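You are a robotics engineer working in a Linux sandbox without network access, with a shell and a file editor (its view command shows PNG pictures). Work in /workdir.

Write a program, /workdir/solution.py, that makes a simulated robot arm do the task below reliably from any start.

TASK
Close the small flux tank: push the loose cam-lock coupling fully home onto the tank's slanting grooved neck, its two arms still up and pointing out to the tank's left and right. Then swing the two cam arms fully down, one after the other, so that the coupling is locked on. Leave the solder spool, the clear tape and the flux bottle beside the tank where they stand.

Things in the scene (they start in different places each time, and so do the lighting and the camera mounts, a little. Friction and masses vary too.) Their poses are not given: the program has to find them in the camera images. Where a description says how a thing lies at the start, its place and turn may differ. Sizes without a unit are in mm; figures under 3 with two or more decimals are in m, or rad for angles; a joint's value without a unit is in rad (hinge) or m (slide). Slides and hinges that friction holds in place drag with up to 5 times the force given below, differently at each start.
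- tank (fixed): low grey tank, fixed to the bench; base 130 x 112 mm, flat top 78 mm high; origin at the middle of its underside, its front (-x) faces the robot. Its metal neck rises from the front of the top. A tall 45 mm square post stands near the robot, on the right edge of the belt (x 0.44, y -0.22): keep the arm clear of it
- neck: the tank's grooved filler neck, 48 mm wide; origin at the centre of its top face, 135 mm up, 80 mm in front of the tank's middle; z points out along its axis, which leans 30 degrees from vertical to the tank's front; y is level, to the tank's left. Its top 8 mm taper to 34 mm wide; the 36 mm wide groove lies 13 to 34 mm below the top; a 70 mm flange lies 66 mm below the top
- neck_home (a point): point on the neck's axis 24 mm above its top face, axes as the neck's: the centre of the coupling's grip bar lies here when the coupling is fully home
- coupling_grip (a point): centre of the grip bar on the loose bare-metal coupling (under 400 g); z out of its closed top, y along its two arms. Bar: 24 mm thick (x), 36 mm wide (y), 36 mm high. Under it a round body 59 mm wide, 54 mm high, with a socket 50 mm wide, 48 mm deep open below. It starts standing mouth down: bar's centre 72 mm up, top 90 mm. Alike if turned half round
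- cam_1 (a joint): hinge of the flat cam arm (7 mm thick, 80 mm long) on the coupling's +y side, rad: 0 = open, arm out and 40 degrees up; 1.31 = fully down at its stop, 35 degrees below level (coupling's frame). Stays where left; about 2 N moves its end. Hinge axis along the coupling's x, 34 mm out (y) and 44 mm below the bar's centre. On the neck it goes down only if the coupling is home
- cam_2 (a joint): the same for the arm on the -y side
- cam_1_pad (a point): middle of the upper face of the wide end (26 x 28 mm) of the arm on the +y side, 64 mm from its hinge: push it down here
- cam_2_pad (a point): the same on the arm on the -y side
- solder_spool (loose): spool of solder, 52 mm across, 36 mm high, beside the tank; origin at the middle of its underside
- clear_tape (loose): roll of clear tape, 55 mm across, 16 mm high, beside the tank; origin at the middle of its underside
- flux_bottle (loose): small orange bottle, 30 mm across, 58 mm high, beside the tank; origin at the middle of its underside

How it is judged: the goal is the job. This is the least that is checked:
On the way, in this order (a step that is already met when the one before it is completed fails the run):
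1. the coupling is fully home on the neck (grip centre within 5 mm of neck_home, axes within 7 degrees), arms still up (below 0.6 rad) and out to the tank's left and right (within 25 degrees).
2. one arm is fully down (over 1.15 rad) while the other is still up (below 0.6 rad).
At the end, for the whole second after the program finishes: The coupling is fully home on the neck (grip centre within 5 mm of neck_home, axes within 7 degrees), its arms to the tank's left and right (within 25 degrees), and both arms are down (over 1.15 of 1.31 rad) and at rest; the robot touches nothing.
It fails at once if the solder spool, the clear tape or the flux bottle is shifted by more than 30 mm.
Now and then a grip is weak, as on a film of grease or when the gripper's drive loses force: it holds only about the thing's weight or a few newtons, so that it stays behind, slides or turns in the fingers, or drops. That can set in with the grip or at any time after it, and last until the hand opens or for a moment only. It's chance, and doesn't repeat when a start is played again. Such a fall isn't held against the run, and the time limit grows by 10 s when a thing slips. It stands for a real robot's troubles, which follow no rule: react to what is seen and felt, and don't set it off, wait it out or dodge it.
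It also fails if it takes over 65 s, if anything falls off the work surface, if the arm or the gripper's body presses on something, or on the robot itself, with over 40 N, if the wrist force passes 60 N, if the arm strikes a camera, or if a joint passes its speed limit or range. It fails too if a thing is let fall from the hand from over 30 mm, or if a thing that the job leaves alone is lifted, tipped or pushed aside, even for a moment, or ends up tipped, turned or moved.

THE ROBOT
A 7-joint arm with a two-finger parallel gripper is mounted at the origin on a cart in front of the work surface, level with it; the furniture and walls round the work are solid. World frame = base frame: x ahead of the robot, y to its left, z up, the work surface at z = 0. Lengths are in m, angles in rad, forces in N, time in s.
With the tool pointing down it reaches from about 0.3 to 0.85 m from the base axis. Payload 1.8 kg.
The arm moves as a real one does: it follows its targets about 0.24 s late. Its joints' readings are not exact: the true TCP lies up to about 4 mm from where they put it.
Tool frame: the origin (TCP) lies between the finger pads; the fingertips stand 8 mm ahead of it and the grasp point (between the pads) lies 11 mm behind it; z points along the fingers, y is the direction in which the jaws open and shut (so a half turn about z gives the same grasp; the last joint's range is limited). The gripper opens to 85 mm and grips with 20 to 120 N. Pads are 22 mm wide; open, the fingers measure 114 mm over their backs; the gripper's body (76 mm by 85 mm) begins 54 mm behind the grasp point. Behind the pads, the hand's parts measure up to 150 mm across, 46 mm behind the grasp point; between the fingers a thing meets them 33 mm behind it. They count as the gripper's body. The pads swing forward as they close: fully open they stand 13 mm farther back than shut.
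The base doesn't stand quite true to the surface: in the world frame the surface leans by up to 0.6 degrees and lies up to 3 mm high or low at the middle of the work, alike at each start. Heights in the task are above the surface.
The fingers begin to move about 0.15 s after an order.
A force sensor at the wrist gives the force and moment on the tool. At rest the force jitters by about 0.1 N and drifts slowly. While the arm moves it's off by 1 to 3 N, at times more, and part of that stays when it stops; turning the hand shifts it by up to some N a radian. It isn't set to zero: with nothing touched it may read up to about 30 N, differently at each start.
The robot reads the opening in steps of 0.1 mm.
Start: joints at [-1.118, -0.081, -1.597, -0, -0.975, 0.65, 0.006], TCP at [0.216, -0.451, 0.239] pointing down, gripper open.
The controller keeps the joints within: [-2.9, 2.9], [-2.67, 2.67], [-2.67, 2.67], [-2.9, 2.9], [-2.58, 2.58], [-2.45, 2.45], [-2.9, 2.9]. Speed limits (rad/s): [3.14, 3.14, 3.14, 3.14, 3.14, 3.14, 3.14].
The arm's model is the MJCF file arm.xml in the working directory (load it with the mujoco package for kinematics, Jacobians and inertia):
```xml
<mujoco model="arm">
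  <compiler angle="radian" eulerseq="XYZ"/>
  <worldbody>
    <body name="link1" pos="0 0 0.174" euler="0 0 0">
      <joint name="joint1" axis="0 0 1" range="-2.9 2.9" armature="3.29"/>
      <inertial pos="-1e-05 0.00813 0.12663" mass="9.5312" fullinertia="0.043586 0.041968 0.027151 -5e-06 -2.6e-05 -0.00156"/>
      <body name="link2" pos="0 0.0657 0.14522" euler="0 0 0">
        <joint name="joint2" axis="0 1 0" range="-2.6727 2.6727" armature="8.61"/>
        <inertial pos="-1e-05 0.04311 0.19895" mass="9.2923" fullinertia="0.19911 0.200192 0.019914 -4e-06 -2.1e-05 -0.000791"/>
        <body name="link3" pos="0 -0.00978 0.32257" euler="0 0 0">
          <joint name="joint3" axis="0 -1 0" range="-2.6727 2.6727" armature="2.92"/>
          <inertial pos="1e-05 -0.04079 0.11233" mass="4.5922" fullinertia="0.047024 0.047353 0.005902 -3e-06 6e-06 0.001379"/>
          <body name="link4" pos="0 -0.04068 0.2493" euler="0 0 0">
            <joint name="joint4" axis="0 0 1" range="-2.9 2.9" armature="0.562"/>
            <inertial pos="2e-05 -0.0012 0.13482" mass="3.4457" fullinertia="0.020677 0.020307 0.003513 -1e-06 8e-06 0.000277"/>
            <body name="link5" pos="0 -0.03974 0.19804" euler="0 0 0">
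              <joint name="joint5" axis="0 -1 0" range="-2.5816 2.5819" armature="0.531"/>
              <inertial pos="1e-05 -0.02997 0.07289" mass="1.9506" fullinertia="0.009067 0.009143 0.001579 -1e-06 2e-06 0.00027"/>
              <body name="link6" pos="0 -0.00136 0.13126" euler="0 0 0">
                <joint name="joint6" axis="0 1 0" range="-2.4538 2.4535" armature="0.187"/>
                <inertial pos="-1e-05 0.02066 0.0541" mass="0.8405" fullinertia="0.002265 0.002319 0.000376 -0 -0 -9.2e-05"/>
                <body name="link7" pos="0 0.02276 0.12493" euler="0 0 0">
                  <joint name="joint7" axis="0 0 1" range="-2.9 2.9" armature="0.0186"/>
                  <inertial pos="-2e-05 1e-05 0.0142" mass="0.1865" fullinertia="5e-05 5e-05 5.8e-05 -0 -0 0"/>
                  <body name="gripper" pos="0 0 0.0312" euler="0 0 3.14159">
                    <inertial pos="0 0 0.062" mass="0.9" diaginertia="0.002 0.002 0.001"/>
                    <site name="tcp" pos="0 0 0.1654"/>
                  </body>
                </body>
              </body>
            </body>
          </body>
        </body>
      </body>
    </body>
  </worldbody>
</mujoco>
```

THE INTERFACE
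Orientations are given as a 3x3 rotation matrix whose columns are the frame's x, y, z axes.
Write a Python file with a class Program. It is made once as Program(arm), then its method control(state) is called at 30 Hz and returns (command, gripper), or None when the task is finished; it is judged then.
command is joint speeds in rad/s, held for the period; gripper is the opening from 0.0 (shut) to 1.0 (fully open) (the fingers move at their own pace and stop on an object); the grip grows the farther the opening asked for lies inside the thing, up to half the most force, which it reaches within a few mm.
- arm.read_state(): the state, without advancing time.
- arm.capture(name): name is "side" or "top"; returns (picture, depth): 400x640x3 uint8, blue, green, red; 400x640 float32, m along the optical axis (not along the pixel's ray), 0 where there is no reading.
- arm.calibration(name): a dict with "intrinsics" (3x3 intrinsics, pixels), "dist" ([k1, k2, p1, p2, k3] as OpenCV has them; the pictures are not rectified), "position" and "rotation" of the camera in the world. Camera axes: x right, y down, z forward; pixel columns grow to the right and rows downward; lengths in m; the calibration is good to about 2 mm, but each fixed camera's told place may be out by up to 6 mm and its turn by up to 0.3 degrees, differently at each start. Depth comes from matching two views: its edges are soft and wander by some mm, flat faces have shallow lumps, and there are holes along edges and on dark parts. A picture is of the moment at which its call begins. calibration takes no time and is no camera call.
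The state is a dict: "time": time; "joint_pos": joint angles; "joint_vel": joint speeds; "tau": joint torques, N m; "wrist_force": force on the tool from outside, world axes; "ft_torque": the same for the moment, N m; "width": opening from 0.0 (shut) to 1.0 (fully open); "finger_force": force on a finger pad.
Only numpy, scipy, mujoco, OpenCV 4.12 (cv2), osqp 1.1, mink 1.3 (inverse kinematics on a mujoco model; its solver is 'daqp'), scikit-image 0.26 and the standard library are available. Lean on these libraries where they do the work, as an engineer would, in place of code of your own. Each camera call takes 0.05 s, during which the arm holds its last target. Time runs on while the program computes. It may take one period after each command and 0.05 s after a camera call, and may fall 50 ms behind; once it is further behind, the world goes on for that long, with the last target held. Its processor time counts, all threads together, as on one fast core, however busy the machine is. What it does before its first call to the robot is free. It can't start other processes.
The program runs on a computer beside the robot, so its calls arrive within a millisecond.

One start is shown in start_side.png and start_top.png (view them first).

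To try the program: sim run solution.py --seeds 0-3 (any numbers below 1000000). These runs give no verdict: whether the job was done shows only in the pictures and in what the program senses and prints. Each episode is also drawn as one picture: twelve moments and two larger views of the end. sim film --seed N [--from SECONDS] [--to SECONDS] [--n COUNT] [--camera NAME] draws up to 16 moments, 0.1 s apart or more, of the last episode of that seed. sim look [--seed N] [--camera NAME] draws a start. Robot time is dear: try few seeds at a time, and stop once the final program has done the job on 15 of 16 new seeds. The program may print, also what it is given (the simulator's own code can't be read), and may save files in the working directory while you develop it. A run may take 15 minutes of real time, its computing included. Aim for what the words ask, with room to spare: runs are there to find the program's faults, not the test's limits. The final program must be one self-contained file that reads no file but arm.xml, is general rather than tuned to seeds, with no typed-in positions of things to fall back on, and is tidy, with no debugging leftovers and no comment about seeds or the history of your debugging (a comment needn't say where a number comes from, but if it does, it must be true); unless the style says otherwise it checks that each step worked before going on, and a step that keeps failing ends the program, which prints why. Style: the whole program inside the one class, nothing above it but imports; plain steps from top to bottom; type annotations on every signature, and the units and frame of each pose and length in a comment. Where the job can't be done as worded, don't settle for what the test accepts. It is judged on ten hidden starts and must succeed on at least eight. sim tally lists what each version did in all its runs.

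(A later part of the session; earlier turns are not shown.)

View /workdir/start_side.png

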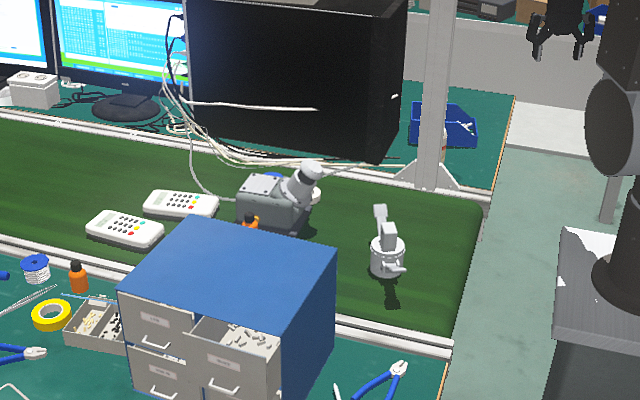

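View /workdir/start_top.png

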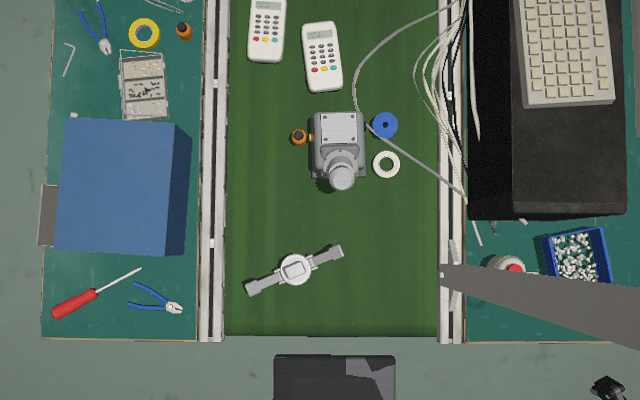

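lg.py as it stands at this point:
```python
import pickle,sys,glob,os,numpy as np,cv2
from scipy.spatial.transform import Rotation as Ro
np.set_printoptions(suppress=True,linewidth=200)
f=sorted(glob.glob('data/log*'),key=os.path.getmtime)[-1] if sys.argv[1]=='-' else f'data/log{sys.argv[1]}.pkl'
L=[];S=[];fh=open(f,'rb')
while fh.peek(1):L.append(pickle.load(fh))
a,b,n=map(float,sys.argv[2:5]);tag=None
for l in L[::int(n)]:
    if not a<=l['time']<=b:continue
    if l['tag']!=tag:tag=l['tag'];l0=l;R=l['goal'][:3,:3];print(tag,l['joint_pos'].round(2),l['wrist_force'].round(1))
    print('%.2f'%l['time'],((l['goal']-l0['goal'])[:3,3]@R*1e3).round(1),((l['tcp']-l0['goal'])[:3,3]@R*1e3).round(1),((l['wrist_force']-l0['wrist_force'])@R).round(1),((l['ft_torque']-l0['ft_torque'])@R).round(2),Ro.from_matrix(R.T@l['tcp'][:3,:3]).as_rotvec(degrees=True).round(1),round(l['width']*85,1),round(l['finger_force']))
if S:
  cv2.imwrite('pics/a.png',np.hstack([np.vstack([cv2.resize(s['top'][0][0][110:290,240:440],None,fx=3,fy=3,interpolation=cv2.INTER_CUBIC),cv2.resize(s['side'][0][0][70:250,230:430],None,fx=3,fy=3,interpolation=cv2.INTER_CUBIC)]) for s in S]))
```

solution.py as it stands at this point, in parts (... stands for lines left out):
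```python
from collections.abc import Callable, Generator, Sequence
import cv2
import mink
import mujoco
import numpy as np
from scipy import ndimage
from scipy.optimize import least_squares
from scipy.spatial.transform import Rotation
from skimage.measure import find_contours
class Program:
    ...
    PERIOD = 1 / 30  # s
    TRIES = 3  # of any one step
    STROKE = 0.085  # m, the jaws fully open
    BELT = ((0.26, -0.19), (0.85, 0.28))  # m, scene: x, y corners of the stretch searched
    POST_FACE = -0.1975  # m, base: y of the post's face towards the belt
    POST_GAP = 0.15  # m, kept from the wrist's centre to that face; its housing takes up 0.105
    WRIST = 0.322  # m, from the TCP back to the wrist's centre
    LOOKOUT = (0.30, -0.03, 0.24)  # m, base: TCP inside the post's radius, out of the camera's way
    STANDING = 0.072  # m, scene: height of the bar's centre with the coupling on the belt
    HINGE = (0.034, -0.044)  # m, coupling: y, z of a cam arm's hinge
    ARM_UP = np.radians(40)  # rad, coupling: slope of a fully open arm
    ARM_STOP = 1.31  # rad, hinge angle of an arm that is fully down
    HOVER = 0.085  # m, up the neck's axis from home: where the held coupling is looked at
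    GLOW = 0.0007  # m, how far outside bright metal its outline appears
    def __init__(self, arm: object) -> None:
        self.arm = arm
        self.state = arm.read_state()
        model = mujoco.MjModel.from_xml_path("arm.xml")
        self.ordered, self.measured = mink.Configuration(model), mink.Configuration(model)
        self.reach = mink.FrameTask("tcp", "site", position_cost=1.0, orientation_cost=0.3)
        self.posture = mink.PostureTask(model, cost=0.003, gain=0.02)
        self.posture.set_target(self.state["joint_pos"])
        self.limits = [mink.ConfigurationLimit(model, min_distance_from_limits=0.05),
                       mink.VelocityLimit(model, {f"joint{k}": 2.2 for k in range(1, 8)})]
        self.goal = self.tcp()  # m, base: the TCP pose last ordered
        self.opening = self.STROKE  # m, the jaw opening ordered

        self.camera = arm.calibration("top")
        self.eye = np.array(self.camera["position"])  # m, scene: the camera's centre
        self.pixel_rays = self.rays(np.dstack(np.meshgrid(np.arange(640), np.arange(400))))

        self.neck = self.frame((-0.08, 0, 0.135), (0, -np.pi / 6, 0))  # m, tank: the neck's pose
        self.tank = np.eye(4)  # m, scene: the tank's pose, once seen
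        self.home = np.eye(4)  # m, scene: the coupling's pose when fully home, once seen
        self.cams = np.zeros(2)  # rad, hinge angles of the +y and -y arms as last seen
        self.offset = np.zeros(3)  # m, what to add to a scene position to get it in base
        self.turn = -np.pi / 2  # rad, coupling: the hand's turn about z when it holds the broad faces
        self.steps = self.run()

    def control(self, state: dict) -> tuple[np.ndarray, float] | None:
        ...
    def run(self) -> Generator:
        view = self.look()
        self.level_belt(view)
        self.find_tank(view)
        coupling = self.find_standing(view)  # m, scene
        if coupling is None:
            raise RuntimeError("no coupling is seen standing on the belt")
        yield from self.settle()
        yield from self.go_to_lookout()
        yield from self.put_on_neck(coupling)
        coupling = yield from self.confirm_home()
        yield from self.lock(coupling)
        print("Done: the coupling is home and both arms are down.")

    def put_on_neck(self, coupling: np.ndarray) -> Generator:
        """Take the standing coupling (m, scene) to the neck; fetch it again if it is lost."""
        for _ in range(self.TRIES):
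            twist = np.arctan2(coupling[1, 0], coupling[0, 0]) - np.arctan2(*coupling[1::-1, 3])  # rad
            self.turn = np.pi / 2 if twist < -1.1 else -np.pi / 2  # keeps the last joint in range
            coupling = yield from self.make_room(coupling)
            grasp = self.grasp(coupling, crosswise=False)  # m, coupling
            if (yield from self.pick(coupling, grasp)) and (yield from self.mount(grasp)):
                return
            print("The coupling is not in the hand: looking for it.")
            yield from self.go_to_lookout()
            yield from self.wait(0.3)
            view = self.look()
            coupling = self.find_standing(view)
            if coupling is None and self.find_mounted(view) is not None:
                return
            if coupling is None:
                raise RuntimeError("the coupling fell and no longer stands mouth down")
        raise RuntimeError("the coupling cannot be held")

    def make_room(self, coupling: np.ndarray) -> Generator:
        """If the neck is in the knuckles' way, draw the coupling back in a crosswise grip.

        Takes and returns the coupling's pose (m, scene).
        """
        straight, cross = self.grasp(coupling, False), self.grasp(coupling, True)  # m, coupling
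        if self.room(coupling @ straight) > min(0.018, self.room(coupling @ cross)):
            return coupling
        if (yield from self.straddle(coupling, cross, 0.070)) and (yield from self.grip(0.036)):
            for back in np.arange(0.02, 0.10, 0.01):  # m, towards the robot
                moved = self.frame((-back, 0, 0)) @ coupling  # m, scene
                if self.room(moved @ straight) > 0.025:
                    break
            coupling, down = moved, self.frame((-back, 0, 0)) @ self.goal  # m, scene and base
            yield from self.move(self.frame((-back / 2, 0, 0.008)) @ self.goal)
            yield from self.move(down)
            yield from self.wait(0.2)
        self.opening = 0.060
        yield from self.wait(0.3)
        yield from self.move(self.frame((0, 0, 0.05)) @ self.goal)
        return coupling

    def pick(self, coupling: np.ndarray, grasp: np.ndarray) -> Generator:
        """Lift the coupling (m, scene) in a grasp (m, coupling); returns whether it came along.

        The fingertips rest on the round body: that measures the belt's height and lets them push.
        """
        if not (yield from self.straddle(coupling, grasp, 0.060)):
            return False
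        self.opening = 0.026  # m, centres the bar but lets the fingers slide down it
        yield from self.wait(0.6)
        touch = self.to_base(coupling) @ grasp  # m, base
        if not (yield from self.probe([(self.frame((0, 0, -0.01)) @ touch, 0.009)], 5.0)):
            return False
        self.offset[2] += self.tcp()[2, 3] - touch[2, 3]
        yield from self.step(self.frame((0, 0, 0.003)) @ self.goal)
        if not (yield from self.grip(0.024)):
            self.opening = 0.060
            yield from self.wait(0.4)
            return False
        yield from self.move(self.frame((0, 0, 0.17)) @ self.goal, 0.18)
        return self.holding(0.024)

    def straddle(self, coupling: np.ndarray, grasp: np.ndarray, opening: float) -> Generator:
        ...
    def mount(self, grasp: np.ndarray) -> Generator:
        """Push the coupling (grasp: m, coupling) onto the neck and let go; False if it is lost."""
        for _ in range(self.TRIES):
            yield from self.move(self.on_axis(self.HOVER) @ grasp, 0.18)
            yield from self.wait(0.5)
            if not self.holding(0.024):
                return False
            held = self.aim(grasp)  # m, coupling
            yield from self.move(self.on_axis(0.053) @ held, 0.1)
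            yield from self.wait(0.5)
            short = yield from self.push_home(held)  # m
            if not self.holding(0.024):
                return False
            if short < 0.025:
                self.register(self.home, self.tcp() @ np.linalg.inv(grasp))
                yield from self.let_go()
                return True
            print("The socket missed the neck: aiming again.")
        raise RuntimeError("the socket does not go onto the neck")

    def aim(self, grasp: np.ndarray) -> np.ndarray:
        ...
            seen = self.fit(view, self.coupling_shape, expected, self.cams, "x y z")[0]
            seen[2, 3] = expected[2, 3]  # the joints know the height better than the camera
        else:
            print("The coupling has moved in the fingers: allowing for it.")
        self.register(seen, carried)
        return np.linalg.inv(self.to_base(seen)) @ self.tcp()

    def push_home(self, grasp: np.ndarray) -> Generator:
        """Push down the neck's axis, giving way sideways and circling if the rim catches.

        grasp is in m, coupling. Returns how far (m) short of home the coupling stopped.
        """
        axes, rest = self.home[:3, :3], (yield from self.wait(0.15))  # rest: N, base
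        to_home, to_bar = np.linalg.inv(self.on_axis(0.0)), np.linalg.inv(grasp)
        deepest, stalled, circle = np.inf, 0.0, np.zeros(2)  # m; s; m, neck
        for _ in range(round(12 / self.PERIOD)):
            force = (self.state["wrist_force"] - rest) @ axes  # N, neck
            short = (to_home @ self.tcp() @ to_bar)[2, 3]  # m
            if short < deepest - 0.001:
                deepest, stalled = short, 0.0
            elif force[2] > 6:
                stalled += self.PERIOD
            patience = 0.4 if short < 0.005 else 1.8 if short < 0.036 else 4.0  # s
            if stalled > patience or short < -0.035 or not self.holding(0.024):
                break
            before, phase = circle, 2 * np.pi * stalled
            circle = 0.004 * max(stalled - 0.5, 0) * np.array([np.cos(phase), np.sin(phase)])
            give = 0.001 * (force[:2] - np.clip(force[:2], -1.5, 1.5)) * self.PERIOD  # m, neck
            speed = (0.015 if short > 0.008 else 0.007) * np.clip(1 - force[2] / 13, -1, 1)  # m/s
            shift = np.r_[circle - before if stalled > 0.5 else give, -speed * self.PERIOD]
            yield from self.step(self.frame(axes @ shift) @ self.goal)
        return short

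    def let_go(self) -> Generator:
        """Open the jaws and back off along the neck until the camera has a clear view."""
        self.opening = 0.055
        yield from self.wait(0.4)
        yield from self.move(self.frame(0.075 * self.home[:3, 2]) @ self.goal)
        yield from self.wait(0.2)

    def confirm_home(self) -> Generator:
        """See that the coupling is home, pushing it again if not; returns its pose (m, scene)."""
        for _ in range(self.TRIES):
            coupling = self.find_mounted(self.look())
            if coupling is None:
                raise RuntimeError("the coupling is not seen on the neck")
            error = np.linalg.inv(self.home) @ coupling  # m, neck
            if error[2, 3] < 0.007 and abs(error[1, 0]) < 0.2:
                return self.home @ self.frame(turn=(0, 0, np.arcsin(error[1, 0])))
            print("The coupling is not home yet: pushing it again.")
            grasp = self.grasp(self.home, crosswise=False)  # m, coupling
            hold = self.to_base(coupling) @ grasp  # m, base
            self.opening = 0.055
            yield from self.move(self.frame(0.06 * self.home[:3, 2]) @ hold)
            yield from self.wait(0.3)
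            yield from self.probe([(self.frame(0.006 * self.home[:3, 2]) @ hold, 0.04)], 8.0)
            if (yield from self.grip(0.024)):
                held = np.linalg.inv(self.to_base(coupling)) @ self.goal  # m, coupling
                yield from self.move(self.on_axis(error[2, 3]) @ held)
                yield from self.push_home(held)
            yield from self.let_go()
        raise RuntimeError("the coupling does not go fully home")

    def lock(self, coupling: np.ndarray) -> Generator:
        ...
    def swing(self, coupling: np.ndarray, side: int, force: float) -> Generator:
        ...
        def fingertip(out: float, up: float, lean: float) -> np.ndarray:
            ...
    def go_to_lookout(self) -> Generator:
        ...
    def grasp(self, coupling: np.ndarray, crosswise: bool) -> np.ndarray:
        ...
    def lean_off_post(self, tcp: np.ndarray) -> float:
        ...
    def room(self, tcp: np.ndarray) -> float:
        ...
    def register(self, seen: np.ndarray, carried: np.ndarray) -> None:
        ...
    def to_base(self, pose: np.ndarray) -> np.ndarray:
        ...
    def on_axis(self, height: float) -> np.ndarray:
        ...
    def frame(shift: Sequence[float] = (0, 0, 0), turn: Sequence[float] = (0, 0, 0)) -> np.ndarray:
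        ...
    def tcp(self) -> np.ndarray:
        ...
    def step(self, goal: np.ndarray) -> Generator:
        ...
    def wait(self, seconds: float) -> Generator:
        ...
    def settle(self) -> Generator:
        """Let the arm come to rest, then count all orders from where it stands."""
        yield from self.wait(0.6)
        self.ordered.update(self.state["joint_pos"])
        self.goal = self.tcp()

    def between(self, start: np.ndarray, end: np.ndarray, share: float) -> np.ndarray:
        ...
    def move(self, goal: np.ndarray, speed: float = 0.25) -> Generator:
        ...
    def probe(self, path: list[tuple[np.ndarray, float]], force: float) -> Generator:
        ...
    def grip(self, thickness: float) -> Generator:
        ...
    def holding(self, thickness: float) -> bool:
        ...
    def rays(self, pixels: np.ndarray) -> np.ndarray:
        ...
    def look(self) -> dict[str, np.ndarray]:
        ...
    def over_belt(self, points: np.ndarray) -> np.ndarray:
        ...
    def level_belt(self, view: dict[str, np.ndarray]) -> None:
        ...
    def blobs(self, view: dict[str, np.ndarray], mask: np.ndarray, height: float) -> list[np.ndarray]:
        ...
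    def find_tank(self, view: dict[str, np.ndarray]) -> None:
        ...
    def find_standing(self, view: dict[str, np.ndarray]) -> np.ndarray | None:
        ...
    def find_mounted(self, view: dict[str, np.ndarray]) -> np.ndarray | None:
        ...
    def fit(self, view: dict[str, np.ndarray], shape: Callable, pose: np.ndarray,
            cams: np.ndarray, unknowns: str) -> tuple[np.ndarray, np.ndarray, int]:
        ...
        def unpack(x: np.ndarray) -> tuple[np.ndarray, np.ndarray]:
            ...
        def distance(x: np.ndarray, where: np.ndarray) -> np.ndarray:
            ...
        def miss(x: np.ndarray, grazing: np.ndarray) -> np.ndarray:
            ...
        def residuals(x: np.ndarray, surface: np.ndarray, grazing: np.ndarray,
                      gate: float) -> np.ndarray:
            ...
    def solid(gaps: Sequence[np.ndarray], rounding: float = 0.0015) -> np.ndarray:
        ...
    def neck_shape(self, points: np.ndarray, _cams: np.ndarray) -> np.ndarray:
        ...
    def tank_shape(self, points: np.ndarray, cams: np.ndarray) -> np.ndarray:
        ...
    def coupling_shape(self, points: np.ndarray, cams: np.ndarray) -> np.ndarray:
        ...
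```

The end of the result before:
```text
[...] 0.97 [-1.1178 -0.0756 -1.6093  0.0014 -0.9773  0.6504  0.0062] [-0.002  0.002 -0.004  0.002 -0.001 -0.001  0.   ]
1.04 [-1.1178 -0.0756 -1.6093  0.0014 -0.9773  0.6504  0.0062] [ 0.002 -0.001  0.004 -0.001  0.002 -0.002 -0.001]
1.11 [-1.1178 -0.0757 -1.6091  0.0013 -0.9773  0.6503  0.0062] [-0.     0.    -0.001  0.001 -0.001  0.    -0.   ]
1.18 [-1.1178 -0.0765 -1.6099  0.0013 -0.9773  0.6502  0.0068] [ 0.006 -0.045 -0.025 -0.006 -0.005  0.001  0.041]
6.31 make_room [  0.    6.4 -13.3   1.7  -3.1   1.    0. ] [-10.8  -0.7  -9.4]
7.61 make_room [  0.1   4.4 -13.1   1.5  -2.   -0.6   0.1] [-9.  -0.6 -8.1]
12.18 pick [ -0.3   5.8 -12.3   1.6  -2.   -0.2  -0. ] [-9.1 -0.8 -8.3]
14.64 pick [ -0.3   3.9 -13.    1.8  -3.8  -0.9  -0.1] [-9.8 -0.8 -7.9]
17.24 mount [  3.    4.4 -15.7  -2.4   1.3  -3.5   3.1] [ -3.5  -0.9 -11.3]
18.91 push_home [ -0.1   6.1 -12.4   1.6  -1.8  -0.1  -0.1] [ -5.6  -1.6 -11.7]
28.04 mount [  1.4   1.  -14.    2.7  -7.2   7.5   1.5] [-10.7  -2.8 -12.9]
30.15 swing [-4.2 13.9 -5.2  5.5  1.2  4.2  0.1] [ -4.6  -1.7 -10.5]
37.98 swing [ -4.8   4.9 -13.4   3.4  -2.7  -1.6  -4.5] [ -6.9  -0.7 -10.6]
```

```bash
cd /workdir; python - <<'E'
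s=open('solution.py').read()
for a,b in [
("        self.goal = self.tcp()  # m, base: the TCP pose last ordered","        self.ordered.update(self.state[\"joint_pos\"])\n        self.goal = self.tcp()  # m, base: the TCP pose last ordered"),
("        yield from self.settle()\n        yield from self.go_to_lookout()\n","        yield from self.go_to_lookout()\n        yield from self.settle()\n"),
('''        """Let the arm come to rest, then count all orders from where it stands."""
        yield from self.wait(0.6)
''','''        """Count all orders from where the arm comes to rest: its sag goes once it has moved."""
        yield from self.wait(1.0)
'''),
('''            yield from self.wait(0.5)
            short = yield from self.push_home(held)  # m
''','''            yield from self.wait(0.4)
            rest = yield from self.wait(0.15)  # N, base
            short = yield from self.push_home(held, rest)  # m
'''),
("def push_home(self, grasp: np.ndarray)","def push_home(self, grasp: np.ndarray, rest: np.ndarray)"),
("        grasp is in m, coupling. Returns how far (m) short of home the coupling stopped.\n","        grasp is in m, coupling; rest is the wrist force (N, base) with nothing touched.\n        Returns how far (m) short of home the coupling stopped.\n"),
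("        axes, rest = self.home[:3, :3], (yield from self.wait(0.15))  # rest: N, base\n","        axes = self.home[:3, :3]\n"),
("            speed = (0.015 if short > 0.008 else 0.007) * np.clip(1 - force[2] / 13, -1, 1)  # m/s\n","            speed = 0.014 if short > 0.008 and stalled < 0.3 else 0.006  # m/s\n            speed *= np.clip(1 - force[2] / 13, -1, 1)\n"),
("        return short\n","""        for _ in range(round(0.6 / self.PERIOD)):  # ease off, or the opening fingertips drag it round
            if (self.state["wrist_force"] - rest) @ axes[:, 2] > 10:
                yield from self.step(self.frame(axes[:, 2] * 0.008 * self.PERIOD) @ self.goal)
        return short
"""),
("""            yield from self.wait(0.3)
            yield from self.probe([(self.frame(0.006""","""            rest = yield from self.wait(0.4)  # N, base
            yield from self.probe([(self.frame(0.006"""),
("yield from self.push_home(held)\n","yield from self.push_home(held, rest)\n"),
("abs(error[1, 0]) < 0.2:","abs(error[1, 0]) < 0.25:"),
]:
    assert a in s,a;s=s.replace(a,b)
open('solution.py','w').write(s)
E
cat solution.py dbg_part.py > exp.py; sim run exp.py --seeds 28; python lg.py - 5 21 6
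```

```text
seed 28: ran (35.43 s, 0.53 s of it while the program computed)
  peaks (forces smoothed over 0.04 s; joint_speed as a share of its limit): {'wrist_N': 23.0, 'joint_speed': 0.43}
  printed:
    log 48851430
      fit tank x y yaw [682.4, 34.8, 0.0, 0.0, 0.0, -18.7]  235
      fit neck x y [-1.8, -0.1, -0.0, -0.0, -0.0, -0.0]  58
      fit coup x y yaw cam1 cam2 [493.0, -72.8, 72.0, 0.0, 0.0, 6.7] [0.01 0.05] 308
    2.8-9.4 pick 1.0 F 13 off [0.  0.  0.2] lean 0.08 ff 61
      fit coup x y z roll [-4.9, -0.8, -1.2, 0.2, -0.0, 0.0]  309
      fit coup x y z roll [-5.1, -0.8, 18.3, 0.2, 0.0, 0.0]  306
      fit coup x y z [-4.9, -0.7, -1.4, 0.0, 0.0, 0.0]  304
    12.6-18.2 push_home 0.0003 F 19 off [ 3.6 -0.5  0.2] 
    9.4-19.4 mount 1.0 F 18 off [ 4.9 -0.4  0.2] minff 61
      fit coup z yaw [0.0, 0.0, 1.7, 0.0, -0.0, -1.3]  228
      fit coup z yaw [-0.0, 0.0, -23.4, -0.0, -0.0, -1.3]  222
    19.4-27.0 swing 1.0 F 23 off [ 4.9 -0.4  0.2] depth -90.5
    27.0-33.0 swing 1.0 F 24 off [ 4.9 -0.4  0.2] depth -73.7
      fit coup x y cam1 cam2 [-0.6, 0.2, 0.0, -0.0, -0.0, -0.0] [1.36 1.18] 215
    Done: the coupling is home and both arms are down.
seed 28 drawn, picture: /workdir/pics/film_14_28.png
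1 run
pick [-0.08 -0.01 -1.81 -0.08 -0.86  0.46  1.4 ] [-4.6  2.2  6.9]
5.13 [0. 0. 0.] [  1.   -2.1 -10.7] [0. 0. 0.] [0. 0. 0.] [ 0.2  0.1 -0. ] 60.0 0
5.33 [-0.6  0.   7.7] [ 0.2 -1.3 -3.4] [-0.2 -0.8 -0.1] [-0.01 -0.   -0.01] [ 0.1  0.  -0. ] 60.0 0
5.53 [-1.2 -0.  15.3] [-0.4 -1.2  4.2] [ 0.3 -0.9 -0. ] [-0.02 -0.   -0.  ] [ 0.1  0.  -0. ] 60.0 0
5.73 [-1.7 -0.  21.7] [-1.  -1.3 11.8] [-0.2 -0.1 -0.2] [-0.02  0.   -0.01] [ 0.1  0.  -0. ] 60.0 0
5.93 [-1.7 -0.  21.7] [-1.7 -0.9 18.7] [-0.2 -0.2  0.4] [-0.01  0.    0.01] [ 0.  0. -0.] 54.2 0
6.13 [-1.7 -0.  21.7] [-1.7 -1.3 20.1] [ 0.  -0.2 -1.1] [-0.13  0.02  0.02] [ 0.1  0.  -0. ] 26.4 0
6.33 [-1.7 -0.  21.7] [-1.7 -1.1 20.4] [-0.1 -0.2 -0.3] [-0.06  0.01  0.  ] [ 0.1  0.  -0. ] 25.9 0
6.53 [-1.8 -0.  22.9] [-1.7 -1.2 20.5] [ 0.   0.2 -0.9] [-0.11  0.02  0.  ] [ 0.1  0.  -0. ] 25.9 0
6.73 [-1.9 -0.  24.6] [-1.8 -1.2 21.4] [-0.  -0.1 -0.8] [-0.16  0.02  0.  ] [ 0.1  0.  -0. ] 25.9 0
6.93 [-2.1 -0.  26.4] [-2.  -1.2 23.1] [-0.2  0.3 -1. ] [-0.16  0.04  0.02] [ 0.1  0.  -0. ] 25.9 0
7.13 [-2.2 -0.  28.2] [-2.1 -1.1 24.8] [-0.   0.4 -1.1] [-0.18  0.03  0.02] [ 0.1  0.  -0. ] 26.1 0
7.33 [-2.4 -0.  29.9] [-2.1 -1.1 26.6] [-0.3  0.8 -1.2] [-0.19  0.01  0.  ] [0.1 0.  0. ] 26.1 0
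7.53 [-2.5 -0.  31.7] [-1.9 -1.1 28.3] [-0.3  1.  -1.3] [-0.19  0.03  0.01] [ 0.1  0.  -0. ] 26.1 0
7.73 [-2.4 -0.  30.2] [-2.  -1.4 29.5] [ 0.1  1.5 -6.5] [-0.32  0.03  0.01] [ 0.1  0.  -0. ] 26.1 3
7.93 [-2.4 -0.  30.2] [-1.9 -1.2 29.4] [  0.1   5.  -12.3] [-0.56  0.06  0.05] [0. 0. 0.] 24.7 7
8.13 [-2.4 -0.  30.2] [-1.6 -2.3 29.2] [  0.3   0.5 -10.1] [-0.33  0.02 -0.01] [0.2 0.1 0. ] 23.2 63
8.33 [-1.4 -0.  18.3] [-1.6 -2.3 29.2] [  0.6   0.8 -10.4] [-0.34  0.03 -0.02] [ 0.2  0.1 -0. ] 23.2 63
8.53 [  0.9   0.  -11.7] [-2.4  1.3 27.8] [ 0.3 -0.3  4.8] [ 0.01 -0.1  -0.  ] [-0.2 -0.   0. ] 23.2 61
8.73 [  4.    0.  -51.1] [ 1.2 -1.1 -1.9] [ 0.2 -0.3  2.9] [ 0.08 -0.05 -0.  ] [ 0.1  0.1 -0. ] 23.2 61
8.93 [  7.2   0.  -91.2] [  4.6  -1.3 -40.3] [-0.4  0.2  2.8] [-0.03 -0.05 -0.  ] [0.1 0.2 0. ] 23.2 61
9.13 [   9.7    0.  -123.4] [  7.3  -1.7 -80.2] [-0.6 -0.9  2.3] [-0.01 -0.06  0.01] [0.2 0.1 0. ] 23.2 61
9.33 [  10.9    0.  -138.9] [   9.8   -1.6 -114.2] [-0.3 -1.1  2.4] [-0.01 -0.07 -0.  ] [0.2 0.1 0.1] 23.2 61
mount [-0.08 -0.1  -1.65 -0.08 -0.96  0.62  1.38] [-4.   1.4  4.8]
9.53 [0. 0. 0.] [7.9 2.8 5.1] [0. 0. 0.] [0. 0. 0.] [-1.2 -0.3 -1.3] 23.2 61
9.73 [-24.5 -13.3   0.3] [ 3.1  0.  -2. ] [-0.4  0.2  0.4] [-0.05  0.08  0.02] [-0.3 -0.1 -0.1] 23.2 61
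9.93 [-58.3 -31.6   0.6] [-18.   -8.8  -3. ] [-0.4  0.8  1.1] [-0.17  0.03  0.01] [3.2 0.7 3.6] 23.2 61
10.13 [-93.4 -50.7   1. ] [-47.7 -25.1  -3.2] [-1.2  0.1  0.4] [-0.31 -0.1  -0.01] [8.9 2.3 9.4] 23.2 61
10.33 [-121.9  -66.1    1.3] [-81.1 -42.8  -2.3] [0.2 1.1 0.8] [-0.47 -0.23 -0.03] [15.2  4.  15.9] 23.2 61
10.53 [-135.8  -73.6    1.5] [-111.1  -58.5   -1.3] [-0.7  0.4  1.7] [-0.61 -0.34 -0.05] [20.8  5.3 21.5] 23.2 61
10.73 [-136.1  -73.8    1.5] [-130.3  -68.6   -2.5] [-1.6  0.5  1.3] [-0.65 -0.41 -0.06] [24.5  5.9 24.7] 23.2 61
10.93 [-136.1  -73.8    1.5] [-135.   -73.    -3.8] [-1.3  0.1  0.6] [-0.71 -0.38 -0.05] [25.8  6.  25.7] 23.2 61
11.51 [-136.   -74.3    2.4] [-136.2  -74.5    0.1] [-1.1  0.4  0.4] [-0.73 -0.38 -0.04] [26.1  6.2 25.7] 23.2 61
11.71 [-134.2  -80.4   12.5] [-137.   -75.6    0.5] [-1.1  0.5  0.2] [-0.73 -0.37 -0.04] [26.2  6.2 25.6] 23.2 61
11.91 [-132.   -88.2   25.3] [-137.1  -79.6    8.1] [-1.6  0.7  0.5] [-0.75 -0.37 -0.03] [26.1  6.2 25.4] 23.2 61
12.11 [-131.2  -91.2   30.2] [-133.7  -86.4   20.6] [-1.4  0.3  0.9] [-0.74 -0.39 -0.04] [26.1  6.3 25.5] 23.2 61
12.31 [-131.2  -91.2   30.2] [-131.6  -90.5   27.7] [-1.1  0.4  0.6] [-0.74 -0.37 -0.02] [26.   6.3 25.6] 23.2 61
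12.51 [-131.2  -91.2   30.2] [-131.5  -92.    28.1] [-1.2  0.6  0.5] [-0.73 -0.38 -0.04] [26.1  6.2 25.6] 23.2 61
push_home [ 0.41 -0.22 -1.96 -0.46 -0.74  0.36  2.48] [-4.8  2.5  4.2]
12.71 [0. 0. 0.] [-0.6 -1.6 -2.7] [0. 0. 0.] [0. 0. 0.] [ 0.1 -0.1  0.1] 23.2 61
12.91 [-0.2 -0.   2.8] [-0.8 -1.4 -1.4] [-0.1  0.3  0.3] [-0.02  0.   -0.01] [ 0.1 -0.1  0. ] 23.2 61
13.11 [-0.4 -0.   5.5] [-1.6 -1.9  1.1] [ 0.  -0.2  0.4] [ 0.   -0.03 -0.01] [ 0.2 -0.2  0. ] 23.2 61
13.31 [-0.7 -0.   8.3] [-1.2 -1.4  3.8] [-0.4 -0.1  0.4] [-0.02  0.   -0.02] [ 0.1 -0.1  0. ] 23.2 61
13.51 [-0.9  0.  11. ] [-1.3 -1.4  6.5] [-0.  -0.3  0.2] [-0.02 -0.   -0.  ] [ 0.1 -0.1  0. ] 23.2 61
13.71 [-1.1  0.  13.7] [-1.5 -1.3  9.2] [ 0.  -0.1 -0.1] [-0.02  0.01 -0.01] [ 0.1 -0.1  0. ] 23.2 61
13.91 [-1.3  0.  16.4] [-1.5 -1.1 12. ] [-0.1  0.4  0.2] [-0.09 -0.01  0.  ] [ 0.1 -0.   0. ] 23.2 61
14.11 [-1.5 -0.  19.1] [-1.7 -1.  14.8] [0.2 0.4 0. ] [-0.16 -0.    0.  ] [ 0. -0.  0.] 23.2 61
14.31 [-1.7 -0.  21.9] [-1.9 -1.  17.5] [-0.5  0.6  0.1] [-0.2  0.  -0. ] [ 0.1 -0.   0. ] 23.2 61
14.51 [-1.9 -0.  24.6] [-2.1 -1.1 20.2] [0.4 1.  0.2] [-0.26 -0.01 -0.01] [ 0. -0.  0.] 23.2 61
14.71 [-2.1 -0.  27.3] [-2.3 -1.1 22.9] [ 0.   1.1 -0.2] [-0.27  0.    0.  ] [ 0. -0.  0.] 23.2 61
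14.91 [-2.4 -0.  30. ] [-2.3 -1.1 25.6] [0.1 1.  0.6] [-0.24  0.01 -0.02] [0. 0. 0.] 23.2 61
15.11 [-2.6 -0.  32.8] [-2.4 -1.  28.3] [-0.1  0.1 -0.1] [-0.17  0.    0.  ] [0. 0. 0.] 23.2 61
15.31 [-2.8 -0.  35.5] [-2.9 -1.1 31.1] [-0.2  0.8 -0.4] [-0.24  0.   -0.01] [ 0. -0.  0.] 23.2 61
15.51 [-3.  -0.  38.2] [-3.2 -1.1 33.8] [-0.3  0.6 -0. ] [-0.29  0.01 -0.01] [ 0. -0.  0.] 23.2 61
15.71 [-3.2 -0.  40.8] [-3.4 -1.1 36.5] [ 0.3  1.1 -0.1] [-0.34  0.03 -0.01] [ 0.1 -0.   0. ] 23.2 61
15.91 [-3.4  0.  43.5] [-3.5 -1.1 39.2] [0.2 1.2 0.4] [-0.37  0.09 -0.  ] [ 0. -0.  0.] 23.2 61
16.11 [-3.6  0.  46.3] [-3.7 -1.1 41.9] [ 0.3  1.3 -0.2] [-0.4   0.15  0.  ] [ 0. -0.  0.] 23.2 61
16.31 [-3.8  0.  48.2] [-3.9 -1.1 44.7] [0.4 1.3 0.3] [-0.42  0.19  0.  ] [ 0.1 -0.   0. ] 23.2 61
16.51 [-3.9  0.  49.3] [-4.1 -1.  46.9] [0.4 1.1 0.2] [-0.39  0.22  0.01] [ 0.1 -0.   0. ] 23.2 61
16.71 [-4.   0.  50.5] [-4.2 -1.  48.2] [0.9 1.6 0.3] [-0.41  0.26  0.  ] [ 0.1 -0.   0. ] 23.2 61
16.91 [-4.1  0.1 51.7] [-4.3 -1.  49.4] [1.  1.3 0.5] [-0.42  0.28 -0.  ] [ 0.1 -0.   0. ] 23.2 61
17.11 [-4.2  0.1 52.8] [-4.4 -1.  50.6] [1.1 1.5 0.1] [-0.44  0.31 -0.  ] [ 0.1 -0.   0. ] 23.2 61
17.31 [-4.2  0.2 53.6] [-4.5 -1.  51.1] [  2.1   3.3 -10.1] [-0.74  0.54  0.01] [0. 0. 0.] 23.2 62
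17.51 [-4.2  0.8 53.4] [-4.5 -1.  51.1] [  3.3   4.7 -17. ] [-0.98  0.72  0.01] [0.  0.  0.1] 23.2 63
17.71 [-4.   1.3 52.5] [-4.5 -1.  51.1] [  3.   5. -17.] [-1.05  0.69 -0.01] [0.  0.1 0.1] 23.2 63
17.91 [-3.9  1.3 51. ] [-4.5 -1.1 51.1] [  3.    5.  -17.4] [-1.08  0.69 -0.01] [0.  0.1 0.1] 23.2 63
18.11 [-3.8  1.3 49.4] [-4.5 -1.  51.1] [  2.4   4.9 -15.3] [-1.08  0.63 -0.02] [0.  0.  0.1] 23.2 63
mount [ 0.37 -0.12 -1.98 -0.48 -0.62  0.35  2.5 ] [-9.1  3.2  6.7]
18.31 [0. 0. 0.] [-0.7 -2.3  2.5] [0. 0. 0.] [0. 0. 0.] [ 0.1 -0.   0.1] 23.2 62
18.51 [0. 0. 0.] [-2.3 -5.8  0.1] [-1.6 -4.7  1.5] [ 1.09 -0.31 -0.02] [ 0.5 -0.4  0.2] 38.9 0
18.71 [ 0.4 -0.  -5.5] [-1.7 -4.5 -0.9] [-0.9 -4.3  1.9] [ 1.01 -0.29 -0.02] [ 0.4 -0.3  0.1] 55.0 0
18.91 [  2.9   0.  -37.4] [ 0.5 -1.8 -4.7] [-0.1 -3.9  3.6] [ 1.   -0.28 -0.02] [ 0.2  0.  -0. ] 55.0 0
19.11 [  5.4  -0.  -69.2] [  1.5  -2.3 -30.1] [-0.7 -4.4  1.3] [ 1.01 -0.28 -0.03] [ 0.2 -0.1  0. ] 55.0 0
19.31 [  5.9   0.  -74.8] [  3.9  -1.8 -60.3] [-0.9 -4.2  1.9] [ 1.03 -0.29 -0.02] [ 0.2 -0.1  0. ] 55.0 0
swing [ 0.43 -0.28 -1.98 -0.45 -0.71  0.43  2.48] [-4.5  2.2  6.9]
19.77 [0. 0. 0.] [ 5.4 -0.2 -1.3] [0. 0. 0.] [0. 0. 0.] [ 1.2  0.3 -0. ] 55.0 0
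19.98 [-32.8  -1.2   9.3] [-1.  -0.7 -4.3] [-0.4  0.2  0.3] [ 0.03 -0.04 -0.  ] [ 0.3 -0.2 -0.1] 39.3 0
20.18 [-68.2  -2.4  19.4] [-24.6   0.1   3. ] [ 0.2  0.4 -0. ] [ 0.07  0.03 -0.01] [-4.9 -1.3  0. ] 9.4 0
20.38 [-77.7  -2.8  22.1] [-57.5  -1.3  13.8] [ 0.1 -0.3 -1.4] [0.22 0.01 0.  ] [-11.7  -3.    0.3] 0.0 0
20.57 [-77.7  -2.8  22.1] [-74.4  -1.5  20. ] [-0.3 -0.5  0.4] [ 0.26  0.02 -0.  ] [-15.2  -4.    0.4] 0.0 0
20.77 [-78.   -2.8  25.2] [-77.9  -3.3  20.1] [ 0.1 -0.   0.2] [ 0.27  0.06 -0.01] [-15.8  -4.4   0.5] 0.0 0
20.98 [-78.6  -3.   34.6] [-77.9  -3.5  22.3] [ 0.1 -0.2 -0.8] [ 0.27  0.05 -0.01] [-16.   -4.3   0.6] 0.0 0
```

```bash
cd /workdir; cat > sw.py <<'E'
import pickle,sys,numpy as np
np.set_printoptions(suppress=True,linewidth=200)
def rd(f):
    L=[];fh=open(f,'rb')
    while fh.peek(1):L.append(pickle.load(fh))
    return L
L=rd(f'data/log{sys.argv[1]}.pkl');H=rd(f'data/view{sys.argv[1]}.pkl')[-1][3];H[:3,3]+=np.array(sys.argv[2:5],float)*1e-3
L=[l for l in L if l['tag']=='swing'];f0=L[5]['wrist_force'];Hi=np.linalg.inv(H)
for l in L[::5]:print('%.2f'%l['time'],(1e3*Hi@l['goal']@[0,0,.008,1])[:3].round(1),(1e3*Hi@l['tcp']@[0,0,.008,1])[:3].round(1),((l['wrist_force']-f0)@H[:3,:3]).round(1),round(l['width']*85,1))
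E
python sw.py 48851430 4.9 -.4 .2
```

View /workdir/pics/film_14_28.png

```text
19.44 [-2.3 -1.3 61.2] [-2.3 -1.9 56.4] [-0.   0.7  1. ] 55.0
19.88 [-2.3 17.4 54.5] [-2.1 -1.3 61.9] [0. 0. 0.] 53.6
20.04 [-2.2 48.6 43.2] [-2.3  9.8 61.8] [-0.7 -0.3  1. ] 29.3
20.21 [-2.2 74.5 34. ] [-3.  33.5 52.7] [ 0.4 -0.4  1.3] 4.5
20.38 [-2.2 80.  32. ] [-2.9 60.2 41.7] [0.4 0.4 2.5] 0.0
20.54 [-2.2 80.  32. ] [-3.3 75.4 34.8] [1.  1.  0.3] 0.0
20.71 [-2.2 80.  32. ] [-2.  79.8 34. ] [0.1 0.2 1.6] 0.0
20.88 [-2.2 80.  24.2] [-1.2 80.6 33.7] [0.1 0.3 1.3] 0.0
21.04 [-2.2 80.  16.3] [-1.7 80.  29.2] [0.4 0.4 1.8] 0.0
21.21 [-2.2 80.3  8.9] [-1.2 80.5 21.3] [-0.   0.8  1. ] 0.0
21.38 [-2.1 81.9  3.4] [-0.7 80.9 13.7] [-0.2 -0.5  1. ] 0.0
21.54 [-2.1 83.4 -2.2] [-0.3 82.3  7.5] [0.3 0.3 2.6] -0.0
21.71 [-2.  85.  -7.7] [ 0.8 84.9  3.1] [0.2 1.  9.2] -0.0
21.88 [ -2.   86.6 -13.3] [ 1.2 88.1 -2.2] [ 0.5  3.8 10. ] -0.0
22.04 [ -2.   88.1 -18.8] [ 1.5 90.9 -7.5] [-0.3  5.5  9.8] -0.0
22.21 [ -1.9  89.7 -24.4] [  1.7  93.3 -12.9] [ 0.3  7.3 10. ] -0.0
22.38 [ -1.9  91.2 -30. ] [  1.7  95.4 -18.3] [0.5 7.9 9.6] -0.0
22.54 [ -1.9  92.8 -35.5] [  1.7  96.9 -24. ] [0.8 7.9 8.9] -0.0
22.71 [ -1.8  94.  -41.1] [  1.6  98.3 -29.7] [1.3 7.5 7.9] -0.0
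22.88 [ -1.8  94.  -46.9] [  1.4  99.2 -35.5] [1.5 6.1 7.5] -0.0
23.04 [ -1.8  94.  -52.7] [  1.4  99.6 -41.3] [1.3 6.1 7.9] -0.0
23.21 [ -1.8  94.  -58.5] [  1.3  99.4 -47.2] [1.6 6.  7.5] -0.0
23.38 [ -1.8  94.  -62.8] [  1.1  98.8 -53.1] [2.1 5.2 7.1] -0.0
23.54 [ -1.8  94.  -64.8] [  0.4  97.9 -58.6] [2.1 3.2 7.6] -0.0
23.71 [ -1.8  94.  -66.8] [  0.1  97.2 -61.6] [2.2 2.4 7.5] -0.0
23.88 [ -1.8  94.  -68.8] [ -0.1  96.7 -63.9] [2.  1.8 8.1] -0.0
24.04 [ -1.8  94.  -70.8] [ -0.4  96.1 -65.9] [1.8 0.7 7.9] -0.0
24.21 [ -1.8  94.  -72.8] [ -0.8  95.5 -68. ] [ 2.  -0.3  8.8] -0.0
24.38 [ -1.8  94.  -74.8] [ -1.1  94.9 -70. ] [ 2.  -1.   9.2] -0.0
24.54 [ -1.8  94.  -76.8] [ -1.5  94.2 -71.9] [ 2.3 -2.2  9.3] -0.0
24.71 [ -1.8  94.  -78.8] [ -1.8  94.1 -73.9] [ 2.2 -1.3  9.6] -0.0
24.88 [ -1.8  94.  -80.8] [ -2.   94.  -75.9] [ 2.2 -1.4  9.3] -0.0
25.04 [ -1.8  94.  -82.8] [ -2.1  94.  -77.9] [ 1.4 -2.2  9.8] -0.0
25.21 [ -1.8  94.  -84.8] [ -2.2  94.1 -80. ] [ 1.  -1.4  9.2] -0.0
25.38 [ -1.8  94.  -86.8] [ -2.3  94.2 -82. ] [ 0.9 -1.2  9.3] -0.0
25.54 [ -1.8  94.  -88.8] [ -2.3  94.3 -84. ] [ 1.4 -0.9  9.6] -0.0
25.71 [ -1.8  94.  -90.8] [ -2.4  94.4 -86.1] [ 1.1 -0.3  9.4] -0.0
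25.88 [ -1.8  94.  -92.8] [ -2.4  94.4 -88.1] [ 1.  -0.4  9.5] -0.0
26.04 [ -1.8  94.  -94.8] [ -2.4  94.3 -89. ] [ 0.9 -1.3 16. ] -0.0
26.21 [ -1.8  93.9 -90.4] [ -2.5  94.  -89.8] [ 0.8 -2.5 22.6] -0.0
26.38 [ -1.9  93.1 -63.8] [ -2.3  94.5 -90.3] [ 0.2 -0.5 18.2] -0.0
26.54 [ -1.9  92.  -25.3] [  1.4  93.6 -80.1] [-0.5 -1.   0.4] -0.0
26.71 [-1.9 90.9 13.3] [  3.2  93.9 -47.2] [1.2 0.9 1.3] 0.0
26.88 [-1.9 90.2 39.9] [ 4.1 93.8 -9. ] [0.  0.9 1.1] 0.0
27.04 [-2.  87.7 44.9] [ 4.8 93.7 24.1] [0.7 0.3 1.3] 0.0
27.21 [-2.5 65.1 43.1] [ 2.4 91.3 40.2] [0.9 0.5 1.6] 0.0
27.38 [-3.4 26.8 40.2] [-3.1 77.8 43.3] [0.4 1.3 1.5] 0.0
27.54 [ -4.4 -16.7  36.9] [-1.7 47.  42.2] [1.2 1.9 0.9] 0.0
27.71 [ -5.3 -55.   34. ] [-1.9  6.9 39.7] [-0.8 -0.3  1.2] 0.0
27.88 [ -5.8 -77.6  32.2] [ -2.6 -33.4  36.9] [-0.8 -0.5  2.2] 0.0
28.04 [ -5.8 -79.9  32. ] [ -3.6 -64.2  34.8] [ 0.6 -0.3  2.2] 0.0
28.21 [ -5.8 -79.9  32. ] [ -4.  -75.9  33.5] [0.3 0.3 1.4] 0.0
28.38 [ -5.8 -79.9  30.5] [ -4.4 -78.4  32.9] [0.1 0.5 1.1] 0.0
28.54 [ -5.8 -79.9  22.6] [ -4.4 -79.   32.6] [0.1 0.5 1.2] 0.0
28.71 [ -5.8 -79.9  14.8] [ -3.8 -79.7  29.6] [0.  1.3 1.3] 0.0
28.88 [ -5.9 -80.6   7.8] [ -4.8 -79.7  20.6] [0.5 1.  1. ] 0.0
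29.04 [ -5.9 -82.1   2.3] [ -4.9 -79.9  12.5] [0.  0.7 1.2] 0.0
29.21 [ -5.9 -83.7  -3.3] [ -4.6 -81.    6.3] [ 0.5 -0.1  1.1] 0.0
29.38 [ -6.  -85.2  -8.8] [ -4.5 -82.4   0.7] [0.3 0.1 1.5] 0.0
29.54 [ -6.  -86.8 -14.4] [ -4.7 -84.1  -4.7] [ 0.7 -0.2  4.2] -0.0
29.71 [ -6.  -88.3 -20. ] [ -5.  -86.7  -9. ] [ 0.3 -2.4 11.9] -0.0
29.88 [ -6.1 -89.9 -25.5] [ -5.  -88.9 -14.6] [ 0.  -3.7 11.3] -0.0
30.04 [ -6.1 -91.4 -31.1] [ -5.1 -90.8 -20.2] [ 0.9 -3.7 11.2] -0.0
30.21 [ -6.1 -93.  -36.6] [ -5.2 -92.8 -25.9] [ 0.3 -4.5 10.9] -0.0
30.38 [ -6.2 -93.9 -42.3] [ -5.3 -94.3 -31.7] [ 0.5 -5.1 10.5] -0.0
30.54 [ -6.2 -93.9 -48.1] [ -5.3 -95.  -37.6] [ 1.1 -3.7 10.2] -0.0
30.71 [ -6.2 -93.9 -53.8] [ -5.7 -95.2 -43.7] [ 2.3 -3.4 10.8] -0.0
30.88 [ -6.2 -93.9 -59.6] [ -6.3 -94.8 -50.1] [ 1.7 -1.4 11.2] -0.0
31.04 [ -6.2 -93.9 -63.2] [ -7.3 -93.7 -56.5] [ 2.4  1.  12. ] -0.0
31.21 [ -6.2 -93.9 -65.2] [ -7.3 -92.4 -61.1] [ 1.9  3.5 13.4] -0.0
31.38 [ -6.2 -93.9 -67.2] [ -7.3 -92.3 -63.8] [ 1.9  3.4 13.5] -0.0
31.54 [ -6.2 -93.9 -69.2] [ -7.4 -92.5 -66. ] [ 2.3  2.8 12.9] -0.0
31.71 [ -6.2 -93.9 -71.2] [ -7.5 -92.8 -68. ] [ 2.5  1.1 12.9] -0.0
31.88 [ -6.2 -93.9 -73.2] [ -7.6 -93.  -70.1] [ 1.9  0.9 12.8] -0.0
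32.04 [ -6.2 -93.9 -75.2] [ -7.8 -93.2 -72.1] [ 2.4  0.8 12.7] -0.0
32.21 [ -6.2 -93.9 -74. ] [ -7.9 -93.  -73.2] [ 2.2  1.9 20.9] -0.0
32.38 [ -6.1 -93.1 -51.4] [ -7.9 -92.9 -73.6] [ 1.5  1.5 24.1] -0.0
32.54 [ -6.1 -91.9 -15.7] [ -6.  -94.8 -67.1] [ 0.3 -0.5  0. ] -0.0
32.71 [ -6.1 -90.8  20.1] [ -2.9 -93.  -37.4] [ 0.6  1.1 -0.1] 0.0
32.88 [ -6.1 -90.   42.7] [ -1.9 -90.8  -2.4] [-0.2 -0.9  2.2] 0.0
```

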